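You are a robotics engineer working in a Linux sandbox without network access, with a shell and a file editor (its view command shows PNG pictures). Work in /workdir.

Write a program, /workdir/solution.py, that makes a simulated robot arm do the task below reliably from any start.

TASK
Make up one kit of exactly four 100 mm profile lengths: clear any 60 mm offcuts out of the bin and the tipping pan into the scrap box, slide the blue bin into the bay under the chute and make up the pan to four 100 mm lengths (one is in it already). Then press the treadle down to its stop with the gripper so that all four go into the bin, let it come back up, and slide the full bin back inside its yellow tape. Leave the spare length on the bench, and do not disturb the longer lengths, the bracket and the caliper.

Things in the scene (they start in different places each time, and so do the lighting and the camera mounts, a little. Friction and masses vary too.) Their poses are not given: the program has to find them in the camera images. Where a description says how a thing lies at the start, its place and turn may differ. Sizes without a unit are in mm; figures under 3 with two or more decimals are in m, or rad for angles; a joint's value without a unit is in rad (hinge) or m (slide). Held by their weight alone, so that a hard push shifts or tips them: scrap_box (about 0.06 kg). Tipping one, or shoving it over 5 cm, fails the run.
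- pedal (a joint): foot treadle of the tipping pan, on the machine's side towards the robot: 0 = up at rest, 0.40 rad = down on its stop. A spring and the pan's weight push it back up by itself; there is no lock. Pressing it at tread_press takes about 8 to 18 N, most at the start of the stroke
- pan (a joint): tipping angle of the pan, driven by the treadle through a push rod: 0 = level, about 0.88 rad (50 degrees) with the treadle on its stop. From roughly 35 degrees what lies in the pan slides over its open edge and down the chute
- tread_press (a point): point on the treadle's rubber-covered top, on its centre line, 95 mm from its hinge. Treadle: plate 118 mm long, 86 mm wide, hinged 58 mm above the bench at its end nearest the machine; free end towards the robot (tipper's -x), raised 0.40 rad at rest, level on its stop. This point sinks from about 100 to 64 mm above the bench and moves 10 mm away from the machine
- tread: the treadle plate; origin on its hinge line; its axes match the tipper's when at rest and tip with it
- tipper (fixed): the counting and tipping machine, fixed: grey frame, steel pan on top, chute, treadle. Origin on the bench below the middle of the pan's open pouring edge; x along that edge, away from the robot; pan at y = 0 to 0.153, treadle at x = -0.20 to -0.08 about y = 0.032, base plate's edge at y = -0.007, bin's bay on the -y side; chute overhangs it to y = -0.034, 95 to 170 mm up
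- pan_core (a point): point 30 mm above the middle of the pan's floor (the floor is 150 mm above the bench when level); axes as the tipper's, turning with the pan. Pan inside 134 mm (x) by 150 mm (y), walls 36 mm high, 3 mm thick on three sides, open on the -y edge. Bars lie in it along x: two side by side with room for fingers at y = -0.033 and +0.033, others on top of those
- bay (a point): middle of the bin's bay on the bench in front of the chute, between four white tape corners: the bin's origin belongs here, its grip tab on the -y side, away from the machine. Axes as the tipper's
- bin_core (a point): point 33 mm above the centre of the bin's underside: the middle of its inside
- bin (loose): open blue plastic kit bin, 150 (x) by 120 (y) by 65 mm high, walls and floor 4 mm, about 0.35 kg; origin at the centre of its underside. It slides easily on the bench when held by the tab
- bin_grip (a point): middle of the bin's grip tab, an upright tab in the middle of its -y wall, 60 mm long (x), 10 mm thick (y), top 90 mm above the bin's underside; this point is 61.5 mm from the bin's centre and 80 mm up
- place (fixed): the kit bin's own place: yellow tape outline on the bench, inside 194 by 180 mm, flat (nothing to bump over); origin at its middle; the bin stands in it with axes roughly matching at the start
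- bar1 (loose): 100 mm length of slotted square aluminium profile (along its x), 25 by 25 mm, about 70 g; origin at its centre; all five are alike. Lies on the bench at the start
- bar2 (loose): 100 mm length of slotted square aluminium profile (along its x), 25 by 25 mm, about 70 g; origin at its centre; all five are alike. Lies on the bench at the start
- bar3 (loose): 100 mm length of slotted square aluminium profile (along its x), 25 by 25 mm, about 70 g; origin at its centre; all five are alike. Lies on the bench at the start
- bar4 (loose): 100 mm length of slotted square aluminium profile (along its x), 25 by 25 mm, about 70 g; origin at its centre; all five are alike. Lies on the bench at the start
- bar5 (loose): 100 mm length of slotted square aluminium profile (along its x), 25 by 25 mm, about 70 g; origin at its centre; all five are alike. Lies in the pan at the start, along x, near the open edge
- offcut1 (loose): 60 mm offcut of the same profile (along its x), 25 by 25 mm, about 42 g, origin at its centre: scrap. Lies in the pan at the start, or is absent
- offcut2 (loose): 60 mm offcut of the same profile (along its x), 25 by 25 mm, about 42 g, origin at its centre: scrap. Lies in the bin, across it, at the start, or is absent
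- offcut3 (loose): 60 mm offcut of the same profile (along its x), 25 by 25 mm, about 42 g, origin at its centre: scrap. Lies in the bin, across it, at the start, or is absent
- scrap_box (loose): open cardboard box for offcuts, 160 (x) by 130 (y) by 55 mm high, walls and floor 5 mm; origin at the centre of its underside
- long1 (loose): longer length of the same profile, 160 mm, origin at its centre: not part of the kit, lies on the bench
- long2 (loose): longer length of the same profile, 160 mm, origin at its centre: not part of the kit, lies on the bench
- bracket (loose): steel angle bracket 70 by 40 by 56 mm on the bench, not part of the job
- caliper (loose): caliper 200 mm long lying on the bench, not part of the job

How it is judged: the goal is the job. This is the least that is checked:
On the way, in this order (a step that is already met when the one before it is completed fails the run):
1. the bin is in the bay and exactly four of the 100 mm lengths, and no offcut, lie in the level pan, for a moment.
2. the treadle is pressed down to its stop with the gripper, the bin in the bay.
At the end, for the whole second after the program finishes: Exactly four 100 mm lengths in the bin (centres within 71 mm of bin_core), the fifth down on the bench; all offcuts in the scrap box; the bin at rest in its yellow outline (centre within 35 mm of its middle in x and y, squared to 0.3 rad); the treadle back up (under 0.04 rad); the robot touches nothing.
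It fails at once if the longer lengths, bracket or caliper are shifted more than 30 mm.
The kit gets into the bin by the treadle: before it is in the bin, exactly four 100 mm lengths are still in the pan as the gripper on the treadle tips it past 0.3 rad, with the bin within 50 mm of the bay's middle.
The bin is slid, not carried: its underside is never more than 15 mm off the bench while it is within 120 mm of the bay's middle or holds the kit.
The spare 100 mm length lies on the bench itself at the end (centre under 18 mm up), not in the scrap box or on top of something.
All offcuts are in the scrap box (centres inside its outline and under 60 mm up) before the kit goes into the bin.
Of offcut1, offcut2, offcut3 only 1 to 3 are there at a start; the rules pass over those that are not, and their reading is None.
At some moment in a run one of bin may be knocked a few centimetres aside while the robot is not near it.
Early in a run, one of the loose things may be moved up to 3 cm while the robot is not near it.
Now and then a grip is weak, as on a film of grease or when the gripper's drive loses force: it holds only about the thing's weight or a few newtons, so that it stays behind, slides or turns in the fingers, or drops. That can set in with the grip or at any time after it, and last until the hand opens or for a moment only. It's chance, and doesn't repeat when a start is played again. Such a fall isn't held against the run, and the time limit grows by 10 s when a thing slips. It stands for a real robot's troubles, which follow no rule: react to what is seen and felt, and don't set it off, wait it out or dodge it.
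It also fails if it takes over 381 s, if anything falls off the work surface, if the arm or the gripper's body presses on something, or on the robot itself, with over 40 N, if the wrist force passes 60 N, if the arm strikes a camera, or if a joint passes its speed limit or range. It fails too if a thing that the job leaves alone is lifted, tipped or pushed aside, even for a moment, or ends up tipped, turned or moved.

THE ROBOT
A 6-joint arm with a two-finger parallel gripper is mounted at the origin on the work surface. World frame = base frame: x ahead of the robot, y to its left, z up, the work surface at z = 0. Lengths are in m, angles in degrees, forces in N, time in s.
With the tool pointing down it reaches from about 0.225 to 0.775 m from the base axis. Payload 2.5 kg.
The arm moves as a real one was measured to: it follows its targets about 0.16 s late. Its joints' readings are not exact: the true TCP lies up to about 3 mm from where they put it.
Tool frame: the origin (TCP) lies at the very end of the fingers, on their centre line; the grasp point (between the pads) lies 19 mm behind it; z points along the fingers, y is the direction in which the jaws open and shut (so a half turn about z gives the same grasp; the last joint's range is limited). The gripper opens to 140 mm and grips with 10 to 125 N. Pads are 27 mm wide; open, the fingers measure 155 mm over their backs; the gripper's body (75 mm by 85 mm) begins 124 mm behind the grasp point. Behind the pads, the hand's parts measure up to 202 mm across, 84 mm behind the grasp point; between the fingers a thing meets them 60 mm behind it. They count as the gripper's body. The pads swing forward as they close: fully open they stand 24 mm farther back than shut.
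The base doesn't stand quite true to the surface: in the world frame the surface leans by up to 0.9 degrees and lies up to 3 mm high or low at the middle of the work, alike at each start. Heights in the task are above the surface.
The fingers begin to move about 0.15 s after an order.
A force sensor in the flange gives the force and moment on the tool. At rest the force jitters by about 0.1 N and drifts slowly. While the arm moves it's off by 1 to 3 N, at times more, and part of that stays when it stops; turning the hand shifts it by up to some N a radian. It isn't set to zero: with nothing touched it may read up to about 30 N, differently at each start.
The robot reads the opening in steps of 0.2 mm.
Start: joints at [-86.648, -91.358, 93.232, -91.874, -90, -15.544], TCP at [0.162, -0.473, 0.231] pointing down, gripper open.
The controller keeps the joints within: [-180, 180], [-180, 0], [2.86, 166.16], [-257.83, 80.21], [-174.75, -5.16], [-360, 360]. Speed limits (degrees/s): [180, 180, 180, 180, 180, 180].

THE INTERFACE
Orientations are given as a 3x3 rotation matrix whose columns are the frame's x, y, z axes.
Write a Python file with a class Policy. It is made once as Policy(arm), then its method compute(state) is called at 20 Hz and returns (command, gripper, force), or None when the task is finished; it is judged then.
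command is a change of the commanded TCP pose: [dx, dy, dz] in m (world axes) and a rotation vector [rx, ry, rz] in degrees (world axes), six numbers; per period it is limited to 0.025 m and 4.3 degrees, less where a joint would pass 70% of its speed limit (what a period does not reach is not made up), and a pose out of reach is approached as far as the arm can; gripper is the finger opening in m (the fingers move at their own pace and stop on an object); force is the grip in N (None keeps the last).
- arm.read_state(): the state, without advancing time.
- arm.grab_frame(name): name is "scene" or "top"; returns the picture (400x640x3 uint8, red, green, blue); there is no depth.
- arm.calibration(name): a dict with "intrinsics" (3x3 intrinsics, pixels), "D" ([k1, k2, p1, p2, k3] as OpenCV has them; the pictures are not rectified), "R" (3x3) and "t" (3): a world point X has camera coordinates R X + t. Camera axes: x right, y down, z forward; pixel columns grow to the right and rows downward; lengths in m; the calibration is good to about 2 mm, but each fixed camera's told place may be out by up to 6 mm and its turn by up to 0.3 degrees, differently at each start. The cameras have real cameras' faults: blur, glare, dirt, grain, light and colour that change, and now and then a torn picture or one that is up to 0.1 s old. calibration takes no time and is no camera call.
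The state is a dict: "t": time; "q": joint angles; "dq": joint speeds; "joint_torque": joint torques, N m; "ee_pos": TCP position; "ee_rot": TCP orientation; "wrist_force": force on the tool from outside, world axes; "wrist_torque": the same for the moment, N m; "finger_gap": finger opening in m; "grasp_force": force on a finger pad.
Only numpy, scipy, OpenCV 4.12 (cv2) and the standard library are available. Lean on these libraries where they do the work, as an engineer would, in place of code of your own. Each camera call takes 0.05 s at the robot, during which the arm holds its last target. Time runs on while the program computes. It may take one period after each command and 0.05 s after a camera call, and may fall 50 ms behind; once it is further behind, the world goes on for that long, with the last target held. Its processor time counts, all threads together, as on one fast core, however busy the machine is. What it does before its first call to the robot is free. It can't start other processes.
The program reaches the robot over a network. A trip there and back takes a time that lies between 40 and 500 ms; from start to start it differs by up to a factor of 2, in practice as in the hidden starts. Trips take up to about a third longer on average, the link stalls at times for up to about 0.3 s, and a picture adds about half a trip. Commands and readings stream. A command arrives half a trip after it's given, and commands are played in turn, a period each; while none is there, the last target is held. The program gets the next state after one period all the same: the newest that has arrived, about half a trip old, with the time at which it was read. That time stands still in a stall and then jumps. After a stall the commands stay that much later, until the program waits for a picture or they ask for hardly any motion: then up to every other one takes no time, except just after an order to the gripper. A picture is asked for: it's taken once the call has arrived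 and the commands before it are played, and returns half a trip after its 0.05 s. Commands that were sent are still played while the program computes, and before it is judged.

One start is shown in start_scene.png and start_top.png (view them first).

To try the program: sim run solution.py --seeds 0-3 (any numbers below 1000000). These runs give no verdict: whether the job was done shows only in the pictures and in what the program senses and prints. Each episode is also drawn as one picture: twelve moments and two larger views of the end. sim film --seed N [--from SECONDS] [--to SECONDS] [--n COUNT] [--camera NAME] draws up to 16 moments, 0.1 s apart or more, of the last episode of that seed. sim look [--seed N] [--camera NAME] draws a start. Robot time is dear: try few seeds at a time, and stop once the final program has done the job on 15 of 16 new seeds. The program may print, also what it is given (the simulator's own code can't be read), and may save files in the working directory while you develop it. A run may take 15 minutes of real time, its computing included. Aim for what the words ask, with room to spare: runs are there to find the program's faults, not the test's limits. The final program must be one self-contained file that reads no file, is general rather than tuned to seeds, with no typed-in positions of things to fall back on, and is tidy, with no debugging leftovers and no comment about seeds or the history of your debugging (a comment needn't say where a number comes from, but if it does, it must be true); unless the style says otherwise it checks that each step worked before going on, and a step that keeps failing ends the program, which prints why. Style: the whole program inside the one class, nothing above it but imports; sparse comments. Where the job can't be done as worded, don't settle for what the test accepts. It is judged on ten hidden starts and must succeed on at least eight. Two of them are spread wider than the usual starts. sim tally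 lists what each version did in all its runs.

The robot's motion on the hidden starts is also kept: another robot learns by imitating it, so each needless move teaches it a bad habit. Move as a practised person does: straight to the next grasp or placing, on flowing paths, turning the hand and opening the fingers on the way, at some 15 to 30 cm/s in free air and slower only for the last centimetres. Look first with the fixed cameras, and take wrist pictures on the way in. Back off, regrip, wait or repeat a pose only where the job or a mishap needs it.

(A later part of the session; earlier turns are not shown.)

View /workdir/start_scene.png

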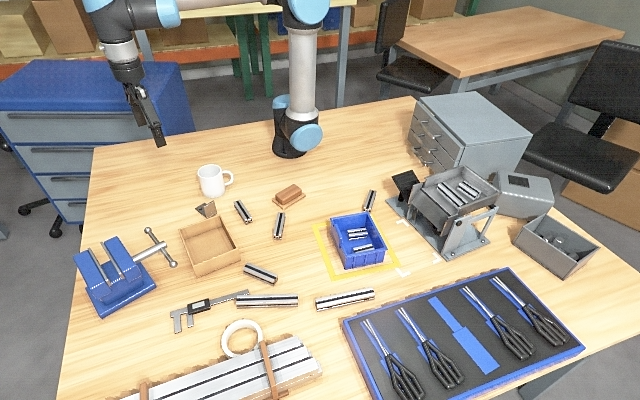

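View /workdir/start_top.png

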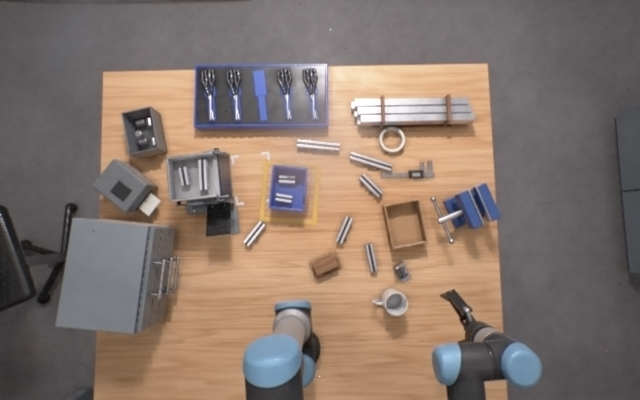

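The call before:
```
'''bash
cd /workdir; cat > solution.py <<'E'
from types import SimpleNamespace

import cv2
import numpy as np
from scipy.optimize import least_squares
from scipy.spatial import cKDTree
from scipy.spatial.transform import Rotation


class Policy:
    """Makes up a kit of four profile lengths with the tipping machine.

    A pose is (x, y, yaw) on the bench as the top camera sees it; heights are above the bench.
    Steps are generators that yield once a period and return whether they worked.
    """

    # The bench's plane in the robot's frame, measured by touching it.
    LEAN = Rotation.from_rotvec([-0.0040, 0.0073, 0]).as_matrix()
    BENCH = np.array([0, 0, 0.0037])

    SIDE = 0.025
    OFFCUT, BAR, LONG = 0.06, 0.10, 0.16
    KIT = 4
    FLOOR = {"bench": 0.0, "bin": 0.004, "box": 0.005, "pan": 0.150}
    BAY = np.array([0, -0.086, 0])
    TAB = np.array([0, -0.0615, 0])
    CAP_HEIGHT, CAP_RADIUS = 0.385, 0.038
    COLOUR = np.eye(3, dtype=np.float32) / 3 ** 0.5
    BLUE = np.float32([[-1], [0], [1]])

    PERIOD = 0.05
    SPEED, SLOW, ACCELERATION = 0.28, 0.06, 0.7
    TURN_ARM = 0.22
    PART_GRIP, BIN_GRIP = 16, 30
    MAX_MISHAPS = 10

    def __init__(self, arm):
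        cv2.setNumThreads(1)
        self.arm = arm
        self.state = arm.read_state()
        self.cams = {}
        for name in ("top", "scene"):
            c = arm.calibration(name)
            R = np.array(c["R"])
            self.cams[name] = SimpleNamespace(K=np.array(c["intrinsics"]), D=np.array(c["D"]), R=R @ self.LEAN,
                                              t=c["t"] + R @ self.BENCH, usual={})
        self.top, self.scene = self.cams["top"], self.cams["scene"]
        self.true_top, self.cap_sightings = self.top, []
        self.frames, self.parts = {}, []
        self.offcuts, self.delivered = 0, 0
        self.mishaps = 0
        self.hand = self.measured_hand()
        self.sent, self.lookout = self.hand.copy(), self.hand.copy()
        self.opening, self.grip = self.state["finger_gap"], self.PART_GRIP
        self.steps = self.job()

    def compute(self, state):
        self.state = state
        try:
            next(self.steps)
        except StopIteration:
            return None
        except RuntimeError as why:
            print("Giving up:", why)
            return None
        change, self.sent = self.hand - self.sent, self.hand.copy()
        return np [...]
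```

View /workdir/pics/b.png

```text
0 [1.78 0.1  0.04] bin60 bin60 pan60 ben100 ben100 ben100 ben100 pan100 ben160 ben160 {'bin': 1.53, 'box': 0.99} {'bin': 1.75, 'box': 1.77}
    [('bench', 0, 54, 8, 12), ('bench', 0, 40, 8, 5), ('bin', 0, 34, 8, 5), ('pan', 0, 46, 8, 10), ('bench', 0, 70, 8, 20), ('bin', 0, 34, 8, 3), ('pan', 0, 54, 8, 14), ('bench', 0, 70, 8, 23)]
1 [1.6  0.08 0.01] pan60 ben100 ben100 ben100 ben100 pan100 ben160 ben160 {'bin': 1.87, 'box': 0.94} {'bin': 1.4, 'box': 1.63}
    [('bench', 0, 54, 17, 13), ('bench', 0, 54, 8, 14), ('pan', 0, 46, 8, 9), ('pan', 0, 70, 8, 15), ('bench', 0, 70, 8, 16), ('bench', 0, 70, 8, 23)]
2 [1.52 0.09 0.03] bin60 pan60 ben100 ben100 ben100 ben100 pan100 ben160 ben160 {'bin': 1.88, 'box': 0.97} {'bin': 1.92, 'box': 1.72}
    [('pan', 0, 46, 8, 10), ('bin', 0, 34, 17, 4), ('pan', 0, 70, 8, 18), ('bench', 0, 70, 8, 23), ('bench', 0, 70, 8, 23), ('bench', 0, 70, 8, 18), ('bench', 0, 54, 8, 12)]
3 [3.65 0.07 0.02] bin60 pan60 ben100 ben100^ ben100 pan100 ben160 {'bin': 1.85, 'box': 0.89} {'bin': 1.76, 'box': 2.23}
    [('bin', 0, 34, 8, 3), ('bench', 0, 70, 8, 23), ('bench', 0, 70, 8, 23), ('bench', 0, 70, 8, 23), ('pan', 0, 54, 8, 13), ('pan', 0, 46, 8, 10)]
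4 [1.37 0.08 0.01] bin60 ben100 ben100 ben100 ben100 pan100 ben160 ben160 {'bin': 1.83, 'box': 1.29} {'bin': 1.63, 'box': 1.7}
    [('pan', 0, 54, 8, 14), ('bench', 0, 54, 8, 14), ('bench', 0, 54, 8, 14), ('bin', 0, 34, 8, 5), ('bench', 0, 70, 8, 18), ('bench', 0, 70, 8, 23)]
5 [1.28 0.07 0.04] bin60 bin60 ben100 ben100 ben100 ben100 pan100 ben160 ben160 {'bin': 1.78, 'box': 0.92} {'bin': 1.75, 'box': 2.15}
    [('bin', 0, 34, 8, 4), ('bench', 0, 70, 8, 20), ('bench', 0, 70, 8, 16), ('bin', 0, 34, 8, 4), ('bench', 0, 70, 8, 23), ('bench', 0, 70, 8, 23), ('pan', 0, 70, 8, 23)]
6 [1.37 0.1  0.05] bin60 bin60 pan60 ben100 ben100 ben100 ben100 pan100 ben160 ben160 {'bin': 1.79, 'box': 1.47} {'bin': 1.47, 'box': 2.08}
    [('pan', 0, 54, 8, 12), ('bin', 0, 34, 17, 5), ('bin', 0, 40, 8, 6), ('pan', 0, 54, 8, 11), ('bench', 0, 70, 8, 23), ('bench', 0, 54, 8, 14), ('bench', 0, 70, 8, 23), ('bench', 0, 70, 8, 23)]
7 [1.5  0.08 0.04] bin60 bin60 pan60 ben100 ben100 ben100 ben100 pan100 ben160 ben160 {'bin': 1.87, 'box': 0.95} {'bin': 2.05, 'box': 1.62}
    [('pan', 0, 54, 8, 11), ('pan', 0, 46, 8, 10), ('bin', 0, 34, 17, 3), ('bench', 0, 70, 8, 23), ('bench', 0, 70, 8, 23), ('bin', 0, 40, 8, 7), ('bench', 0, 54, 8, 14), ('bench', 0, 54, 8, 11)]
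8 [1.32 0.09 0.04] bin60 bin60 ben100 ben100 ben100 ben100 pan100 ben160 ben160 {'bin': 1.73, 'box': 1.69} {'bin': 1.84, 'box': 1.98}
    [('bin', 0, 34, 8, 5), ('pan', 0, 40, 8, 8), ('bin', 0, 34, 17, 5), ('bench', 0, 54, 8, 13), ('bench', 0, 70, 8, 23), ('bench', 0, 70, 8, 19), ('bench', 0, 70, 8, 18)]
9 [1.2  0.07 0.02] bin60 ben100 ben100 ben100 ben100 pan100 ben160 ben160 {'bin': 1.82, 'box': 1.04} {'bin': 1.95, 'box': 2.26}
    [('bin', 0, 34, 8, 4), ('bench', 0, 70, 8, 22), ('bench', 0, 70, 8, 23), ('pan', 0, 70, 8, 23), ('bench', 0, 54, 8, 14), ('bench', 0, 70, 8, 22)]
10 [1.33 0.08 0.04] bin60 bin60 ben100^ ben100 ben100 ben100 pan100 ben160 ben160 {'bin': 1.87, 'box': 1.4} {'bin': 1.48, 'box': 1.42}
    [('bin', 0, 34, 17, 5), ('pan', 0, 70, 8, 23), ('bench', 0, 70, 8, 23), ('bin', 0, 34, 8, 5), ('bench', 0, 70, 8, 20), ('bench', 0, 54, 8, 12), ('bench', 0, 54, 8, 12)]
11 [1.43 0.08 0.04] bin60 bin60 ben100 ben100 ben100 ben100 pan100 ben160 {'bin': 1.29, 'box': 0.88} {'bin': 2.0, 'box': 2.11}
    [('pan', 0, 70, 8, 22), ('bench', 0, 54, 8, 13), ('bench', 0, 54, 8, 12), ('bin', 0, 34, 8, 5), ('bin', 0, 34, 8, 5), ('bench', 0, 46, 8, 10), ('bench', 0, 70, 8, 23)]
```

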